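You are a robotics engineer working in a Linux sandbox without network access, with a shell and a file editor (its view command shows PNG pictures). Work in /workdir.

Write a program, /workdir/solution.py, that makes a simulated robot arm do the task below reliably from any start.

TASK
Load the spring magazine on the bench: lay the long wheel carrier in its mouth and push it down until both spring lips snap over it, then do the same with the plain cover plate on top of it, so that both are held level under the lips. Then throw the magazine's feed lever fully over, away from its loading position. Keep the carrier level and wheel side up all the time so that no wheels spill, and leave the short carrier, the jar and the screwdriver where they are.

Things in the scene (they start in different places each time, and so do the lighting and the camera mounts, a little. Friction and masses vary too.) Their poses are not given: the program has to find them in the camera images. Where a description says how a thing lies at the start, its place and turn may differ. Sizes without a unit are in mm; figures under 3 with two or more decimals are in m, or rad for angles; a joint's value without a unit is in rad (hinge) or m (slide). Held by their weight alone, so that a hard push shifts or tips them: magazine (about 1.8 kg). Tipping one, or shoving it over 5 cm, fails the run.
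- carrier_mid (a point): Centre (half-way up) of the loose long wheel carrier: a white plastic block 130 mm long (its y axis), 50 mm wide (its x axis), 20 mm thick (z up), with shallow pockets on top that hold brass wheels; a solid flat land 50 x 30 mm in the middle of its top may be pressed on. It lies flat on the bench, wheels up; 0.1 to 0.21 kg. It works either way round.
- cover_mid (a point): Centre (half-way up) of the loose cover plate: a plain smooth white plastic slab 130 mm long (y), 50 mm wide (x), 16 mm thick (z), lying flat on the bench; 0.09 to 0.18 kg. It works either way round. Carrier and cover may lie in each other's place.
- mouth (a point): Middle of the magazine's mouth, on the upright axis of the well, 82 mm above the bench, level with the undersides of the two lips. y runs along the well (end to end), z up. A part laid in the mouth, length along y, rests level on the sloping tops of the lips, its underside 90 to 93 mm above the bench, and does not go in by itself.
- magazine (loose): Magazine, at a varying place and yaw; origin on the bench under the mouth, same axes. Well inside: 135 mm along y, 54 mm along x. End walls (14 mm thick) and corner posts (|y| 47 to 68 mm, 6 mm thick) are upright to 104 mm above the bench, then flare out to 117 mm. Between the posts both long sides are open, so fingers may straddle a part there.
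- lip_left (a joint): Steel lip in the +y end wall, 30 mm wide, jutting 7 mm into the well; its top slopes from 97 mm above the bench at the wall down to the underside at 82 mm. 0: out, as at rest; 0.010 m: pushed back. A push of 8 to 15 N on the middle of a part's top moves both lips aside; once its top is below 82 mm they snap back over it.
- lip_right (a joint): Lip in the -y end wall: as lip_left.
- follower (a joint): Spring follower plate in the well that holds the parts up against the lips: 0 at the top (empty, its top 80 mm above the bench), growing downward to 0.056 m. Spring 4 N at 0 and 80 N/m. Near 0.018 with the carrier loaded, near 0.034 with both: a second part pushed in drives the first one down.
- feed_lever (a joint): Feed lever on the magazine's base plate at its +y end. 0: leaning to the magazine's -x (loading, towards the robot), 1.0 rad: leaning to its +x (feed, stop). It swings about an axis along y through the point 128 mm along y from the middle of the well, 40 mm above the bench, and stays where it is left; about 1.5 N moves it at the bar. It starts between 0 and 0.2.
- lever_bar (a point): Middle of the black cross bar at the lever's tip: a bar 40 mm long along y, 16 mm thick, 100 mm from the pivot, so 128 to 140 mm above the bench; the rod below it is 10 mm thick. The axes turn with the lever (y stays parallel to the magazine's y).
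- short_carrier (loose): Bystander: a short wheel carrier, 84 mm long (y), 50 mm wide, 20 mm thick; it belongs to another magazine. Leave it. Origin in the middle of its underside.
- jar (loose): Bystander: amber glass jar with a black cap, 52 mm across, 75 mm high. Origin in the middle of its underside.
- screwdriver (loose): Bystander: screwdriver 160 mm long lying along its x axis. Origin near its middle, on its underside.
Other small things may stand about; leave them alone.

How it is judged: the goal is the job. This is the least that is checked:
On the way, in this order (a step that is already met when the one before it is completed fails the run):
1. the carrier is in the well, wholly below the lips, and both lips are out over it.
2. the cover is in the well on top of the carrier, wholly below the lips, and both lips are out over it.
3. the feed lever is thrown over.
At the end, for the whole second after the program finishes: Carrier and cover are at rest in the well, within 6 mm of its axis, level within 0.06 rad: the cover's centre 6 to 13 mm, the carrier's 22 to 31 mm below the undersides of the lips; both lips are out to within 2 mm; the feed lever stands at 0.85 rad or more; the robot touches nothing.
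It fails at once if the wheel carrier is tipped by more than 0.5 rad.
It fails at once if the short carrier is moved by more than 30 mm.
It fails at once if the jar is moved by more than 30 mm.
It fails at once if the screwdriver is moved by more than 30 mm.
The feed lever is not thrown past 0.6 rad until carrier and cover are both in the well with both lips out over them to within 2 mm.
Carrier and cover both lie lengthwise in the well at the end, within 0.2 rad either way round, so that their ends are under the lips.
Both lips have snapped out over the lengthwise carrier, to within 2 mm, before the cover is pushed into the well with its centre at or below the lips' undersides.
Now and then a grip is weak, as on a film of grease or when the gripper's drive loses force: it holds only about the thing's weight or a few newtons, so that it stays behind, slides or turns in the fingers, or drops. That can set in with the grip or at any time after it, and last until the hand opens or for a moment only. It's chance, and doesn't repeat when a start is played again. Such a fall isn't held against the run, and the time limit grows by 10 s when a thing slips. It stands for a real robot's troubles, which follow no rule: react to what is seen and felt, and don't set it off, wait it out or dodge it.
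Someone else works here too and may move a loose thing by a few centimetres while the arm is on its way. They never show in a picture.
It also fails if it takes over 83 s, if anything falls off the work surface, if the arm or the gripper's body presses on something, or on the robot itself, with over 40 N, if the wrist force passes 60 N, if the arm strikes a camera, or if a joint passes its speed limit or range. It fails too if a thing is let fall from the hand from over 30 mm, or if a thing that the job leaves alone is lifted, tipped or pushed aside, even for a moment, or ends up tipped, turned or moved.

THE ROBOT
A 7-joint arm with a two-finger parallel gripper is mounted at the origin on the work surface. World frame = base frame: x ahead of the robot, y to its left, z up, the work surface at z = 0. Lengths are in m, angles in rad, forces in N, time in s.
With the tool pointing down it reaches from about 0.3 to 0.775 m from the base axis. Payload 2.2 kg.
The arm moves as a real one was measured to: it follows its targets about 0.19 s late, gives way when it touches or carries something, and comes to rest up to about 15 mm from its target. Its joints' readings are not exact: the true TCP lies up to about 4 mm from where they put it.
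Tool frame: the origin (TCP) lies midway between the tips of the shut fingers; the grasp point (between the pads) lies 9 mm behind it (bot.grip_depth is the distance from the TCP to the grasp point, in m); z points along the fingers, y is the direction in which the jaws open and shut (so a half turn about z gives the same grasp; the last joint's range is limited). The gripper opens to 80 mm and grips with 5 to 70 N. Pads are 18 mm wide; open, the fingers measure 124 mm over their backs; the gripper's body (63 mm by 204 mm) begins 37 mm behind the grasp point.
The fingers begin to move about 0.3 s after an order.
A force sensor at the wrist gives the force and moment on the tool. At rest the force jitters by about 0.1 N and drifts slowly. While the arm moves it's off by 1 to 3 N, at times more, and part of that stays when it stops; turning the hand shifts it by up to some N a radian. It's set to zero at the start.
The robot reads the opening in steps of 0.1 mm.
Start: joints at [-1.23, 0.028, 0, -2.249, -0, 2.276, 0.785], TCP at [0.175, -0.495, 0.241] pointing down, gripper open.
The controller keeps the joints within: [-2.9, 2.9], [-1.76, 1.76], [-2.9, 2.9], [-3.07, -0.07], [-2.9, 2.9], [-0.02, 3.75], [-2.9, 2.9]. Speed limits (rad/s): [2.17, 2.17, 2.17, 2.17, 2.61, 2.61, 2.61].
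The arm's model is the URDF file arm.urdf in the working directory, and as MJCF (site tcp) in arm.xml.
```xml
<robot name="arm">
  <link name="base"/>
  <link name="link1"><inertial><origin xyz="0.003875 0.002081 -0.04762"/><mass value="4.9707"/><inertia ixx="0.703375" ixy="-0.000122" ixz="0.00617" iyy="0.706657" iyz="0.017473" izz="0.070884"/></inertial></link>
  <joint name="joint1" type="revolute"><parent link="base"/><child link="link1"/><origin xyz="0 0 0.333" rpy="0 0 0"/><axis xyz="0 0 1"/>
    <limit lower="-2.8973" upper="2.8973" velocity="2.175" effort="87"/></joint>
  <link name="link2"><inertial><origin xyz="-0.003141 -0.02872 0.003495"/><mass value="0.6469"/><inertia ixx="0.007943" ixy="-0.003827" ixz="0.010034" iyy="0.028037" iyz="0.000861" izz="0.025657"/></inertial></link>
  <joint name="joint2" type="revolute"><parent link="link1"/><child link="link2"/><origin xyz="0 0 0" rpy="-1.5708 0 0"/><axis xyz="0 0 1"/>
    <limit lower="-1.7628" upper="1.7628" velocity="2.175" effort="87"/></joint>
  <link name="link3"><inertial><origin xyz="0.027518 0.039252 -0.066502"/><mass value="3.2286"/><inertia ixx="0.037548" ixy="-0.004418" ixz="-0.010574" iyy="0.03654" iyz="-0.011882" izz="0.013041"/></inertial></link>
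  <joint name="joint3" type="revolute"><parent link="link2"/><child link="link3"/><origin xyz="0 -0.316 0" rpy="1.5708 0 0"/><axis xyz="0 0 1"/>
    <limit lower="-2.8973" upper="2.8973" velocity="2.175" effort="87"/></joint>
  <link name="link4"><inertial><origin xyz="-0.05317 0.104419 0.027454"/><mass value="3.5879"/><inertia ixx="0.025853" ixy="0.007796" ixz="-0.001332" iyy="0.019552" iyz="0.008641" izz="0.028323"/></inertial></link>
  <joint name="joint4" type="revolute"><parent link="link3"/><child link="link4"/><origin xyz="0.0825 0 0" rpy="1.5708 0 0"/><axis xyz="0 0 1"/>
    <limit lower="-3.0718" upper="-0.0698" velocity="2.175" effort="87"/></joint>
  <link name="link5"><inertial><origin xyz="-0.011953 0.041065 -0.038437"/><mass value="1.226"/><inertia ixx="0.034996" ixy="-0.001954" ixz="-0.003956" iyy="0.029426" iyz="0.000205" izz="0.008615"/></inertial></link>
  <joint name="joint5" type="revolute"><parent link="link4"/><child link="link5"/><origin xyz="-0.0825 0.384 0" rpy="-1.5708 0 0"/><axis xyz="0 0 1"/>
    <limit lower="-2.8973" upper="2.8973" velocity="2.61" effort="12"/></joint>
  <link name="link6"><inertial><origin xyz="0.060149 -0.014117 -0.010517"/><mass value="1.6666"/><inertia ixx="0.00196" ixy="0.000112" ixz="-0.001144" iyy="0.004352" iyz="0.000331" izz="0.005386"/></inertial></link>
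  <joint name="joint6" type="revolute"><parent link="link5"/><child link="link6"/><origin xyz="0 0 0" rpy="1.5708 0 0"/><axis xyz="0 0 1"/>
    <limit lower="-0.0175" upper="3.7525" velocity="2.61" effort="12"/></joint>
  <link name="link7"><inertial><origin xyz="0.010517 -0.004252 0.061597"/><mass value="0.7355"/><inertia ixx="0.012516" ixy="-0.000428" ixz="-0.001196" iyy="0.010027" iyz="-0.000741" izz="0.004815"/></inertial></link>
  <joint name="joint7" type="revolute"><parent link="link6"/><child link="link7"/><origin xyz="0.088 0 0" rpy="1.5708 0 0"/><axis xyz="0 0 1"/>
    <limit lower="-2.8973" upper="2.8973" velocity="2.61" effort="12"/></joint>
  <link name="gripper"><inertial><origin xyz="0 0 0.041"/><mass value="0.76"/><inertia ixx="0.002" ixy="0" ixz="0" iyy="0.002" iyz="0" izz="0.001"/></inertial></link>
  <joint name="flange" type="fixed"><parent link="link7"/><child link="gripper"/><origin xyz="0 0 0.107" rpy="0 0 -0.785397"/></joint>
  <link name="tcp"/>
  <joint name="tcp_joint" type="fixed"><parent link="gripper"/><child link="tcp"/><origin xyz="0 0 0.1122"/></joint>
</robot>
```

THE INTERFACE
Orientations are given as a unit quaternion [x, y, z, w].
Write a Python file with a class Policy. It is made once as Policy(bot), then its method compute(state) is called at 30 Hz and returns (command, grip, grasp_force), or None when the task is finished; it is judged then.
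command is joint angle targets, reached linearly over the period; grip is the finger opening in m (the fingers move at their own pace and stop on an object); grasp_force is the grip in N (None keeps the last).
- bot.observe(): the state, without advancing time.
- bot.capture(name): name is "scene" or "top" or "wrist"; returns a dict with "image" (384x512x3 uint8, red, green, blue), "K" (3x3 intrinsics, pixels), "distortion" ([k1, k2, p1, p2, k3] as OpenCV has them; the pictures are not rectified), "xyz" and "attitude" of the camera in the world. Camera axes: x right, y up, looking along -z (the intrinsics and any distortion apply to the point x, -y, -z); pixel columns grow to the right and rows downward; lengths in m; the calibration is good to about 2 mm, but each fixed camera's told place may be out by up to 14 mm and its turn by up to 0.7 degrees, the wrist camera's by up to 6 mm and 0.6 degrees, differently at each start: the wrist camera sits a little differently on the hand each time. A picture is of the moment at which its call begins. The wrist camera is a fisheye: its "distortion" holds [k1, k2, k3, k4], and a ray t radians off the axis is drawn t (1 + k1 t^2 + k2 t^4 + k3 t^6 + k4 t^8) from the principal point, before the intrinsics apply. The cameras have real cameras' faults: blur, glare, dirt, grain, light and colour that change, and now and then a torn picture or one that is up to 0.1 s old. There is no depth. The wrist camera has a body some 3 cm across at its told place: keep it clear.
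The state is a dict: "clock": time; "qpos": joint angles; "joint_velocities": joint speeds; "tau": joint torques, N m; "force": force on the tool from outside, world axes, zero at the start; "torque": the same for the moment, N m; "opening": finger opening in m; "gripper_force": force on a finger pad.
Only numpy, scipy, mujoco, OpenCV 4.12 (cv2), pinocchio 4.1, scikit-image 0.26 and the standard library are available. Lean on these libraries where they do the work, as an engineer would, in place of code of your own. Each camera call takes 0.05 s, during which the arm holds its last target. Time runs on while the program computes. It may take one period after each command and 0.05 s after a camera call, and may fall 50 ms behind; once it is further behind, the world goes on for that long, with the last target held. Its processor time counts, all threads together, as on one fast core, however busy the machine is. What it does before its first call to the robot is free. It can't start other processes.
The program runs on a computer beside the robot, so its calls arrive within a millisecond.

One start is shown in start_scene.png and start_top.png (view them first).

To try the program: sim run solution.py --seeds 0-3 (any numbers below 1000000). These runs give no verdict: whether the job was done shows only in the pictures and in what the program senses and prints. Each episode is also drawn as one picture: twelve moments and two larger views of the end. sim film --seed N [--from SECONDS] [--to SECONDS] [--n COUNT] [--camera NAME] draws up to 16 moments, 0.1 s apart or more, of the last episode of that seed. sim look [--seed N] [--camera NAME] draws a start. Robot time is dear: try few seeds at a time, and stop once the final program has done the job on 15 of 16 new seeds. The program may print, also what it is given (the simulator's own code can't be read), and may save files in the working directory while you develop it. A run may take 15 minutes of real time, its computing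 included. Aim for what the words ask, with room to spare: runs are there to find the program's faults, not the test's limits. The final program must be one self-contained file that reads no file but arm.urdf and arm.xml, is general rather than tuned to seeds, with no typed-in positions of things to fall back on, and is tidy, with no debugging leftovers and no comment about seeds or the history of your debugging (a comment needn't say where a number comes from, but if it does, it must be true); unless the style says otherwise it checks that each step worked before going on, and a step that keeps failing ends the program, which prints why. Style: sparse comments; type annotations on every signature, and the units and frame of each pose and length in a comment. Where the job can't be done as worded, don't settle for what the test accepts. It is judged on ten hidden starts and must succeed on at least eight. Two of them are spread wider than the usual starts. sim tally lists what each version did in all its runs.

View /workdir/start_scene.png

View /workdir/start_top.png

```bash
cd /workdir; ls -la; cat arm.xml; sim --help; nproc
```

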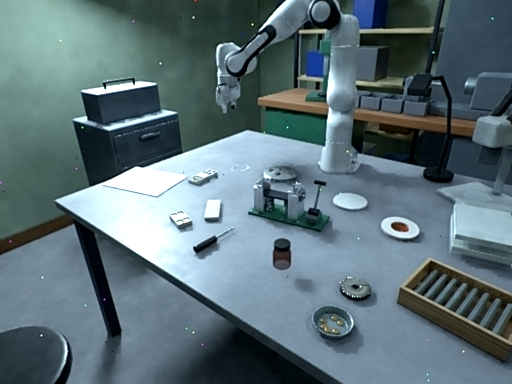

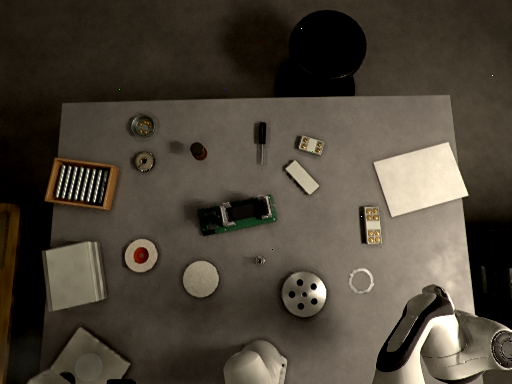

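```text
total 536
drwxr-xr-x  3 agent agent   4096 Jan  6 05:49 .
drwxr-xr-x 23 root  root    4096 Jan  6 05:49 ..
-rw-r--r--  1 agent agent   3571 Jan  1  1970 arm.urdf
-rw-r--r--  1 agent agent   2541 Jan  1  1970 arm.xml
drwxr-xr-x  2 agent agent   4096 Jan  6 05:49 pics
-rw-r--r--  1 agent agent 280698 Jan  1  1970 start_scene.png
-rw-r--r--  1 agent agent 245752 Jan  1  1970 start_top.png
<mujoco model="arm">
  <compiler angle="radian" eulerseq="XYZ"/>
  <worldbody>
    <body name="link1" pos="0 0 0.333" euler="0 0 0">
      <joint name="joint1" axis="0 0 1" range="-2.8973 2.8973" armature="0.254"/>
      <inertial pos="0.003875 0.002081 -0.04762" mass="4.9707" fullinertia="0.703375 0.706657 0.070884 -0.000122 0.00617 0.017473"/>
      <body name="link2" pos="0 0 0" euler="-1.5708 0 0">
        <joint name="joint2" axis="0 0 1" range="-1.7628 1.7628" armature="0.169"/>
        <inertial pos="-0.003141 -0.02872 0.003495" mass="0.6469" fullinertia="0.007943 0.028037 0.025657 -0.003827 0.010034 0.000861"/>
        <body name="link3" pos="0 -0.316 0" euler="1.5708 0 0">
          <joint name="joint3" axis="0 0 1" range="-2.8973 2.8973" armature="0.118"/>
          <inertial pos="0.027518 0.039252 -0.066502" mass="3.2286" fullinertia="0.037548 0.03654 0.013041 -0.004418 -0.010574 -0.011882"/>
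          <body name="link4" pos="0.0825 0 0" euler="1.5708 0 0">
            <joint name="joint4" axis="0 0 1" range="-3.0718 -0.0698" armature="0.106"/>
            <inertial pos="-0.05317 0.104419 0.027454" mass="3.5879" fullinertia="0.025853 0.019552 0.028323 0.007796 -0.001332 0.008641"/>
            <body name="link5" pos="-0.0825 0.384 0" euler="-1.5708 0 0">
              <joint name="joint5" axis="0 0 1" range="-2.8973 2.8973" armature="0.0643"/>
              <inertial pos="-0.011953 0.041065 -0.038437" mass="1.226" fullinertia="0.034996 0.029426 0.008615 -0.001954 -0.003956 0.000205"/>
              <body name="link6" pos="0 0 0" euler="1.5708 0 0">
                <joint name="joint6" axis="0 0 1" range="-0.0175 3.7525" armature="0.0464"/>
                <inertial pos="0.060149 -0.014117 -0.010517" mass="1.6666" fullinertia="0.00196 0.004352 0.005386 0.000112 -0.001144 0.000331"/>
                <body name="link7" pos="0.088 0 0" euler="1.5708 0 0">
                  <joint name="joint7" axis="0 0 1" range="-2.8973 2.8973" armature="0.0324"/>
                  <inertial pos="0.010517 -0.004252 0.061597" mass="0.7355" fullinertia="0.012516 0.010027 0.004815 -0.000428 -0.001196 -0.000741"/>
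                  <body name="gripper" pos="0 0 0.107" euler="0 0 -0.785397">
                    <inertial pos="0 0 0.041" mass="0.76" diaginertia="0.002 0.002 0.001"/>
                    <site name="tcp" pos="0 0 0.1122"/>
                  </body>
                </body>
              </body>
            </body>
          </body>
        </body>
      </body>
    </body>
  </worldbody>
</mujoco>usage: sim [-h] {run,look,film,tally} ...

positional arguments:
  {run,look,film,tally}

options:
  -h, --help            show this help message and exit
4
```

```bash
cd /workdir; for c in run look film tally; do sim $c --help; done; ls pics; python3 -c "import sys;print(sys.version)"; python3 -c "import matplotlib" ; sim tally
```

```text
usage: sim run [-h] [--seeds SEEDS] [--film] program

positional arguments:
  program

options:
  -h, --help     show this help message and exit
  --seeds SEEDS
  --film
usage: sim look [-h] [--seed SEED] [--camera CAMERA]

options:
  -h, --help       show this help message and exit
  --seed SEED
  --camera CAMERA
usage: sim film [-h] [--seed SEED] [--from START] [--to STOP] [--n N]
                [--camera CAMERA]

options:
  -h, --help       show this help message and exit
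  --seed SEED
  --from START
  --to STOP
  --n N
  --camera CAMERA
usage: sim tally [-h] [program]

positional arguments:
  program

options:
  -h, --help  show this help message and exit
3.13.15 (main, Aug  5 2026, 12:25:43) [GCC 15.3.0]
no runs yet
Traceback (most recent call last):
  File "<string>", line 1, in <module>
    import matplotlib
ModuleNotFoundError: No module named 'matplotlib'
```

```bash
cd /workdir; for s in 0 1 2 3 4 5; do sim look --seed $s --camera top; done; sim look --seed 0 --camera wrist;  sim look --seed 0 --camera scene; ls pics
```

```text
picture: /workdir/pics/look_1.png
picture: /workdir/pics/look_2.png
picture: /workdir/pics/look_3.png
picture: /workdir/pics/look_4.png
picture: /workdir/pics/look_5.png
picture: /workdir/pics/look_6.png
picture: /workdir/pics/look_7.png
picture: /workdir/pics/look_8.png
look_1.png
look_2.png
look_3.png
look_4.png
look_5.png
look_6.png
look_7.png
look_8.png
```

```bash
cd /workdir; mkdir -p dev; cat > dev/mont.py <<'E'
import sys,cv2,numpy as np
out,cols,sc=sys.argv[1],int(sys.argv[2]),float(sys.argv[3])
ims=[cv2.imread(f) for f in sys.argv[4:]]
ims=[cv2.resize(i,None,fx=sc,fy=sc,interpolation=cv2.INTER_CUBIC) for i in ims]
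while len(ims)%cols: ims.append(np.zeros_like(ims[0]))
cv2.imwrite(out,np.vstack([np.hstack(ims[i:i+cols]) for i in range(0,len(ims),cols)]))
E
python3 dev/mont.py dev/m.png 3 1.3 pics/look_[1-8].png
```

View /workdir/dev/m.png

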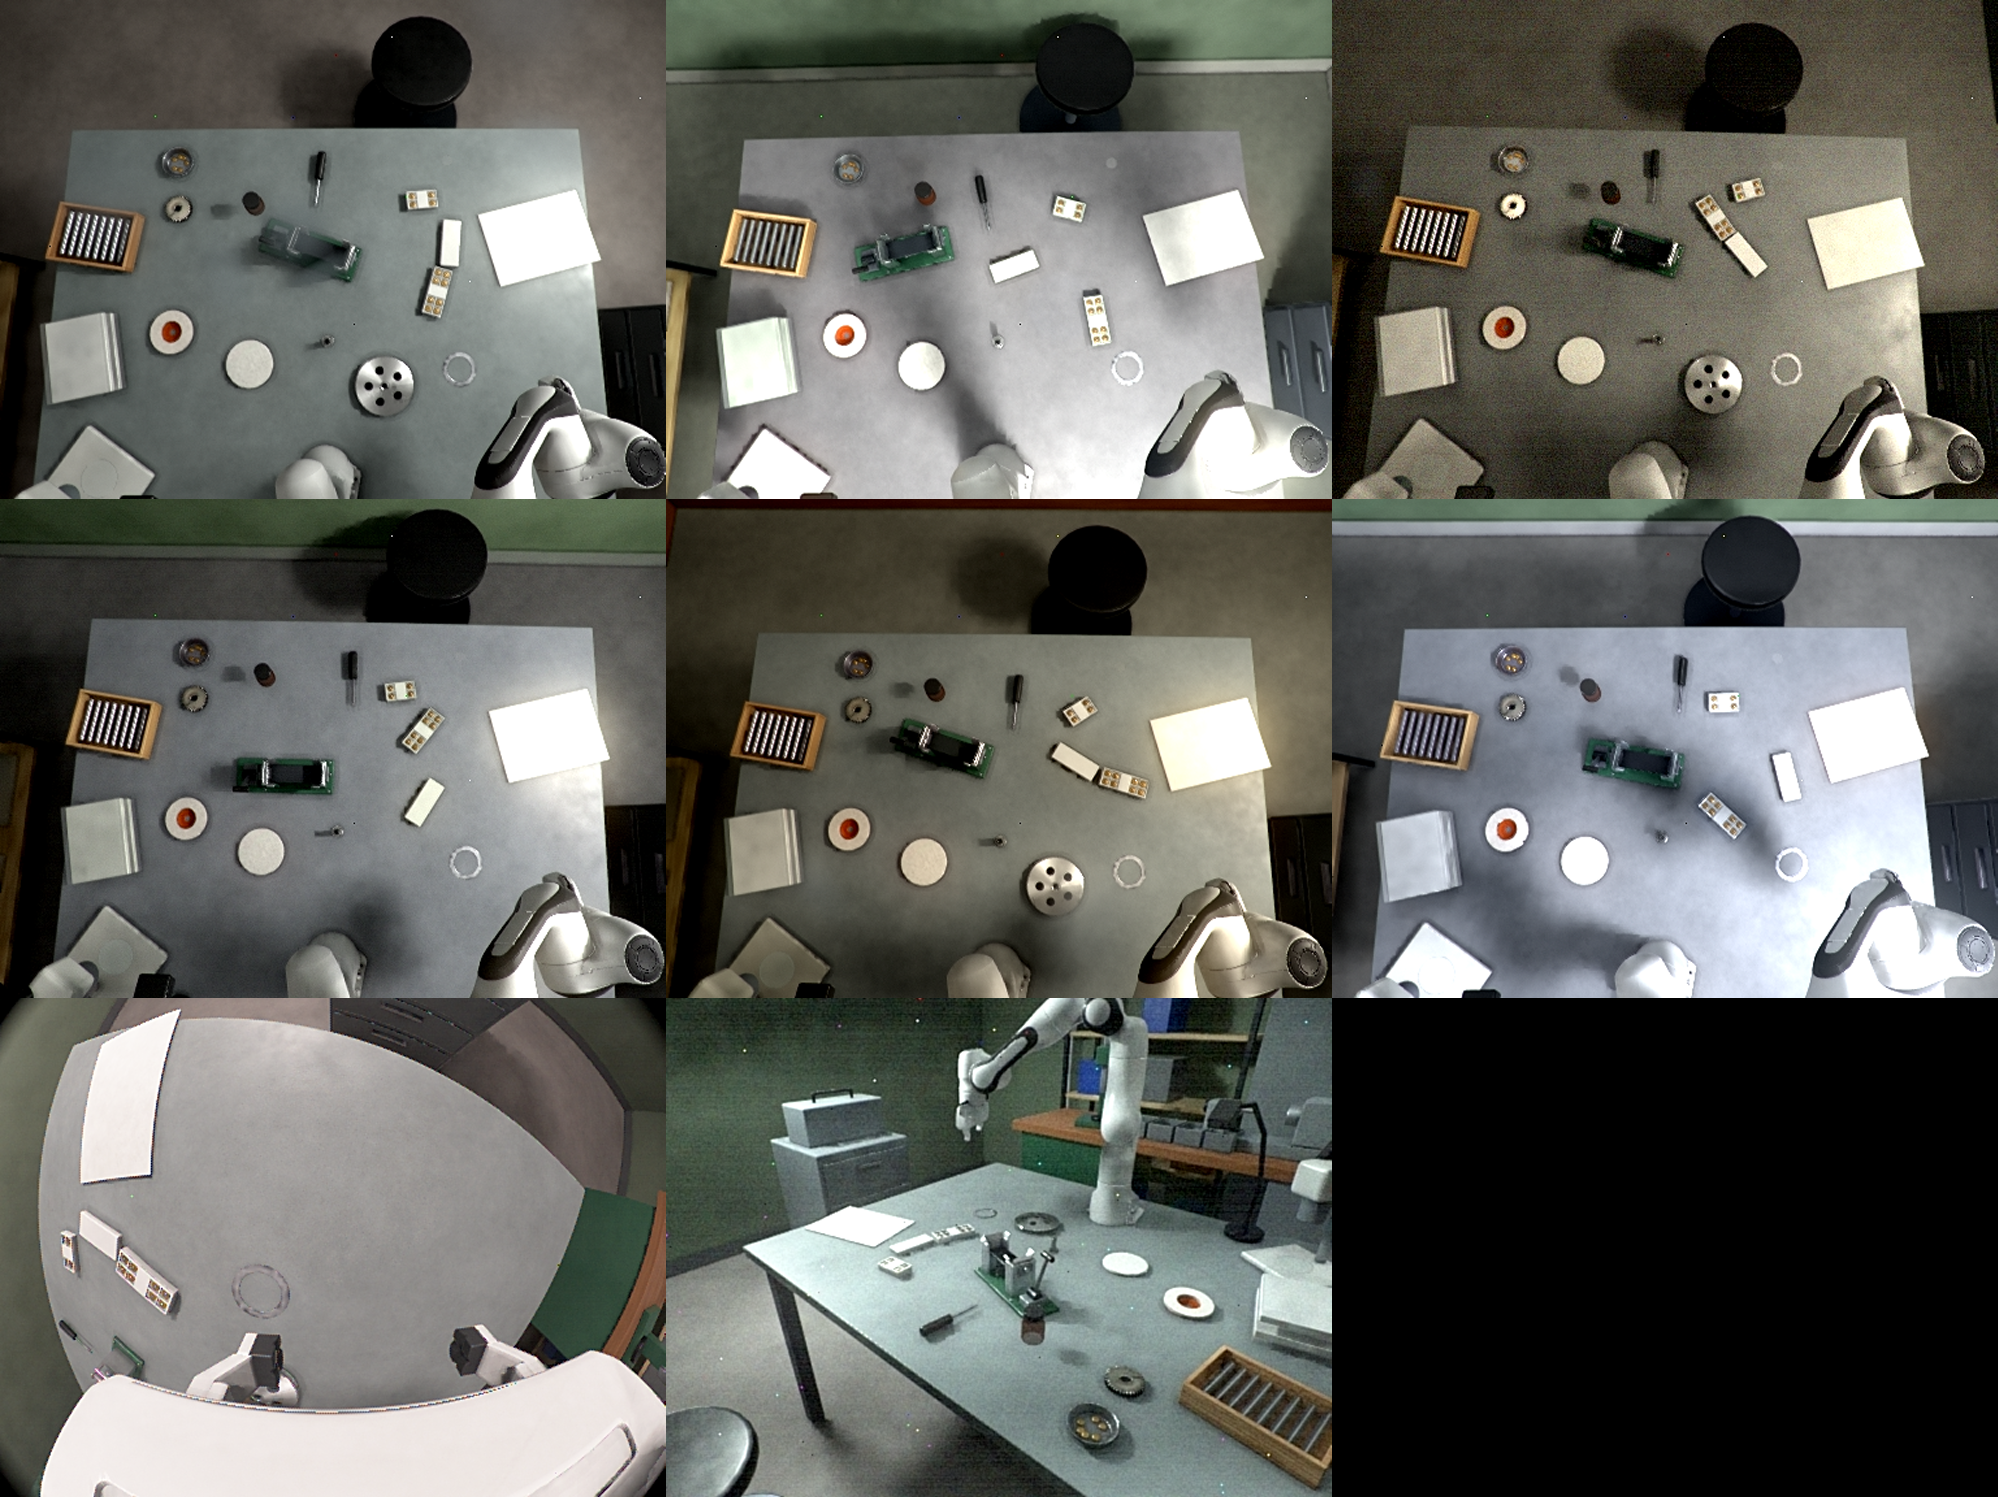

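```bash
cd /workdir; mkdir -p data; cat > dev/explore.py <<'E'
import numpy as np, mujoco, cv2, pickle, time, os
from scipy.spatial.transform import Rotation as Rot
M=mujoco.MjModel.from_xml_path('arm.xml'); D=mujoco.MjData(M)
def fk(q):
    D.qpos[:]=q; mujoco.mj_kinematics(M,D); mujoco.mj_comPos(M,D)
    return D.site_xpos[0].copy(), D.site_xmat[0].reshape(3,3).copy()
def down(yaw):
    c,s=np.cos(yaw),np.sin(yaw)
    return np.array([[c,s,0],[s,-c,0],[0,0,-1.]])
def ik(p,R,q):
    q=q.copy(); J=np.zeros((6,7))
    for i in range(30):
        p0,R0=fk(q); e=np.r_[p-p0,Rot.from_matrix(R@R0.T).as_rotvec()]
        mujoco.mj_jacSite(M,D,J[:3],J[3:],0)
        Jp=J.T@np.linalg.inv(J@J.T+1e-6*np.eye(6))
        n=np.zeros(7); n[2]=-0.3*q[2]
        q+=Jp@e+(np.eye(7)-Jp@J)@n
        if np.abs(e).max()<1e-5: break
    return q
class Policy:
    def __init__(s,bot):
        s.bot=bot; s.st=bot.observe(); s.q=np.array(s.st['qpos']); s.grip=0.08; s.g=s.run(); s.log=[]; s.pics=[]
        s.p,R=fk(s.q); s.yaw=np.arctan2(R[1,0],R[0,0]); print(s.p,R,s.yaw,bot.grip_depth, s.st)
    def compute(s,st):
        s.st=st
        try: next(s.g)
        except StopIteration:
            pickle.dump((s.log,s.pics),open('data/ex_%d.pkl'%int(time.time()*1000%1e9),'wb')); return None
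        s.log.append((dict(st),s.q.copy()))
        return s.q,s.grip,30
    def cap(s,n,tag=''):
        st=s.bot.observe(); c=s.bot.capture(n); c=dict(c); c['q']=np.array(st['qpos']); c['name']=n; c['tag']=tag; c['opening']=st['opening']; s.pics.append(c); return c
    def move(s,p,yaw,T,w=20):
        p=np.array(p);p0,y0=s.p,s.yaw; n=int(T*30)
        for i in range(1,n+1):
            u=i/n; u=u**3*(10-15*u+6*u*u)
            s.q=ik(p0+(p-p0)*u,down(y0+(yaw-y0)*u),s.q); yield
        s.p,s.yaw=p,yaw
        for i in range(w): yield
    def run(s):
        for n in ['top','top','top','scene','scene','wrist','wrist']:
            c=s.cap(n); yield
        for c in (s.pics[0],s.pics[3],s.pics[5]): print({k:v for k,v in c.items() if k!='image'})
        p,R=fk(c['q']); Rc=Rot.from_quat(c['attitude']).as_matrix()
        print('cam in tool',R.T@(c['xyz']-p),R.T@Rc)
        c=s.pics[0]; im=cv2.GaussianBlur(c['image'].astype(float),(0,0),1)+8
        g=im[...,1]/(im[...,0]); g/=np.median(g[150:260,150:330]); m=g>1.2; m[:150]=0;m[270:]=0;m[:,:150]=0;m[:,330:]=0
        v,u=np.nonzero(m); r=cv2.undistortPoints(np.c_[u,v].astype(float)[:,None],np.array(c['K']),np.array(c['distortion']))[:,0]
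        d=np.c_[r[:,0],-r[:,1],-np.ones(len(r))]@Rot.from_quat(c['attitude']).as_matrix().T
        P=c['xyz']+d*((0.01-c['xyz'][2])/d[:,2])[:,None]; P=P[:,:2]; ctr=P.mean(0); w,V=np.linalg.eigh(np.cov(P.T)); ay=V[:,1]*np.sign(V[1,1]); ax=np.array([ay[1],-ay[0]])
        my=np.arctan2(ax[1],ax[0]); ctr=ctr-0.03*ay; print(ctr,my)
        yield from s.move([0.48,-0.28,0.25],-1.2,2); s.cap('wrist','parts')
        yield from s.move([0.5,-0.3,0.14],-1.2,1); s.cap('wrist','parts')
        yield from s.move([0.5,-0.15,0.22],my-np.pi/2,1.2); s.cap('wrist','parts')
        for dx,dy,z,dyaw,T in [(0,0,.25,-1,1.5),(0,0.07,.2,-1,1),(0,0,.18,-1,1),(0,0,.14,-1,1),(-.08,.128,.2,-1,1.3),(-.12,0.03,.2,0,2),(0,-.05,.22,1,2),(0,0,.2,1,1)]:
            yield from s.move(np.r_[ctr+dx*ax+dy*ay,z],my+dyaw*np.pi/2,T); s.cap('wrist','mag'); s.cap('top','mag'); s.cap('scene','mag')
        for g in (0.05,0.0):
            s.grip=g
            for i in range(30): yield
            s.cap('wrist','grip')
E
time sim run dev/explore.py --seeds 1
```

```text
seed 1: ran (27.67 s)
  peaks (forces smoothed over 0.04 s; joint_speed as a share of its limit): {'wrist_N': 1.67, 'joint_speed': 0.61}
  printed:
    [ 0.17515788 -0.49390019  0.2401871 ] [[ 3.34235806e-01 -9.42489143e-01 -8.00539360e-04]
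     [-9.42486364e-01 -3.34236764e-01  2.28904375e-03]
     [-2.42496857e-03 -1.05829512e-05 -9.99997060e-01]] -1.230000995702033 0.0088 {'clock': 0.0, 'qpos': array([-1.23009962e+00,  2.75879524e-02,  1.00754735e-04, -2.25107872e+00,
            6.10394989e-07,  2.27624170e+00,  7.85398511e-01]), 'joint_velocities': array([-1.25003764e-03, -1.94784286e-05,  1.58839043e-03,  8.95456811e-04,
            6.07491878e-04,  1.30752269e-03,  5.71828341e-04]), 'tau': array([-6.85359700e-04, -2.92914524e+01,  2.94268115e-02,  2.12350846e+01,
            4.81462853e-01,  2.38373199e+00,  4.39801352e-02]), 'force': array([0., 0., 0.]), 'torque': array([ 0.00632984, -0.01448238,  0.00428476]), 'gripper_force': 0.0, 'opening': 0.080476}
    {'K': array([[345.12      ,   0.        , 263.21733333],
           [  0.        , 344.74666667, 191.98      ],
           [  0.        ,   0.        ,   1.        ]]), 'distortion': array([-5.457e-02,  6.415e-02,  2.800e-04, -1.000e-05, -2.073e-02]), 'xyz': array([ 0.35481221, -0.03143697,  1.24681358]), 'attitude': array([-0.06521805,  0.06051709,  0.71155043, -0.6969794 ]), 'q': array([-1.23009962e+00,  2.75879524e-02,  1.00754735e-04, -2.25107872e+00,
            6.10394989e-07,  2.27624170e+00,  7.85398511e-01]), 'name': 'top', 'tag': '', 'opening': 0.080476}
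    {'K': array([[341.14133333,   0.        , 255.5       ],
           [  0.        , 341.14133333, 191.5       ],
           [  0.        ,   0.        ,   1.        ]]), 'distortion': array([-0.05,  0.06,  0.  ,  0.  ,  0.  ]), 'xyz': array([1.34908718, 0.6135115 , 0.58948971]), 'attitude': array([0.22765444, 0.47478252, 0.77002553, 0.36029946]), 'q': array([-1.23010481e+00,  2.75864285e-02,  1.02718118e-04, -2.25185717e+00,
            4.73317113e-06,  2.27624024e+00,  7.85399106e-01]), 'name': 'scene', 'tag': '', 'opening': 0.080476}
    {'K': array([[197.3504,   0.    , 255.1832],
           [  0.    , 197.344 , 199.404 ],
           [  0.    ,   0.    ,   1.    ]]), 'distortion': array([-2.257e-02,  2.700e-03, -1.720e-03, -2.000e-05]), 'xyz': array([ 0.21202626, -0.5538412 ,  0.33140526]), 'attitude': array([ 0.02876116, -0.16354835,  0.9717751 , -0.16756455]), 'q': array([-1.23010221e+00,  2.75903160e-02,  9.87761815e-05, -2.25284016e+00,
            4.56720303e-06,  2.27623961e+00,  7.85399488e-01]), 'name': 'wrist', 'tag': '', 'opening': 0.08010400000000001}
    cam in tool [ 0.06914754 -0.01471733 -0.0922718 ] [[ 8.96217607e-04  9.46214184e-01  3.23539664e-01]
     [ 9.99998987e-01 -4.90105982e-04 -1.33668763e-03]
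     [-1.10622407e-03  3.23540534e-01 -9.46213665e-01]]
    [0.57556932 0.22469123] 0.2699578114173264
seed 1 drawn, picture: /workdir/pics/film_1_1.png
1 run

real	0m31.629s
user	0m0.034s
sys	0m0.004s
```

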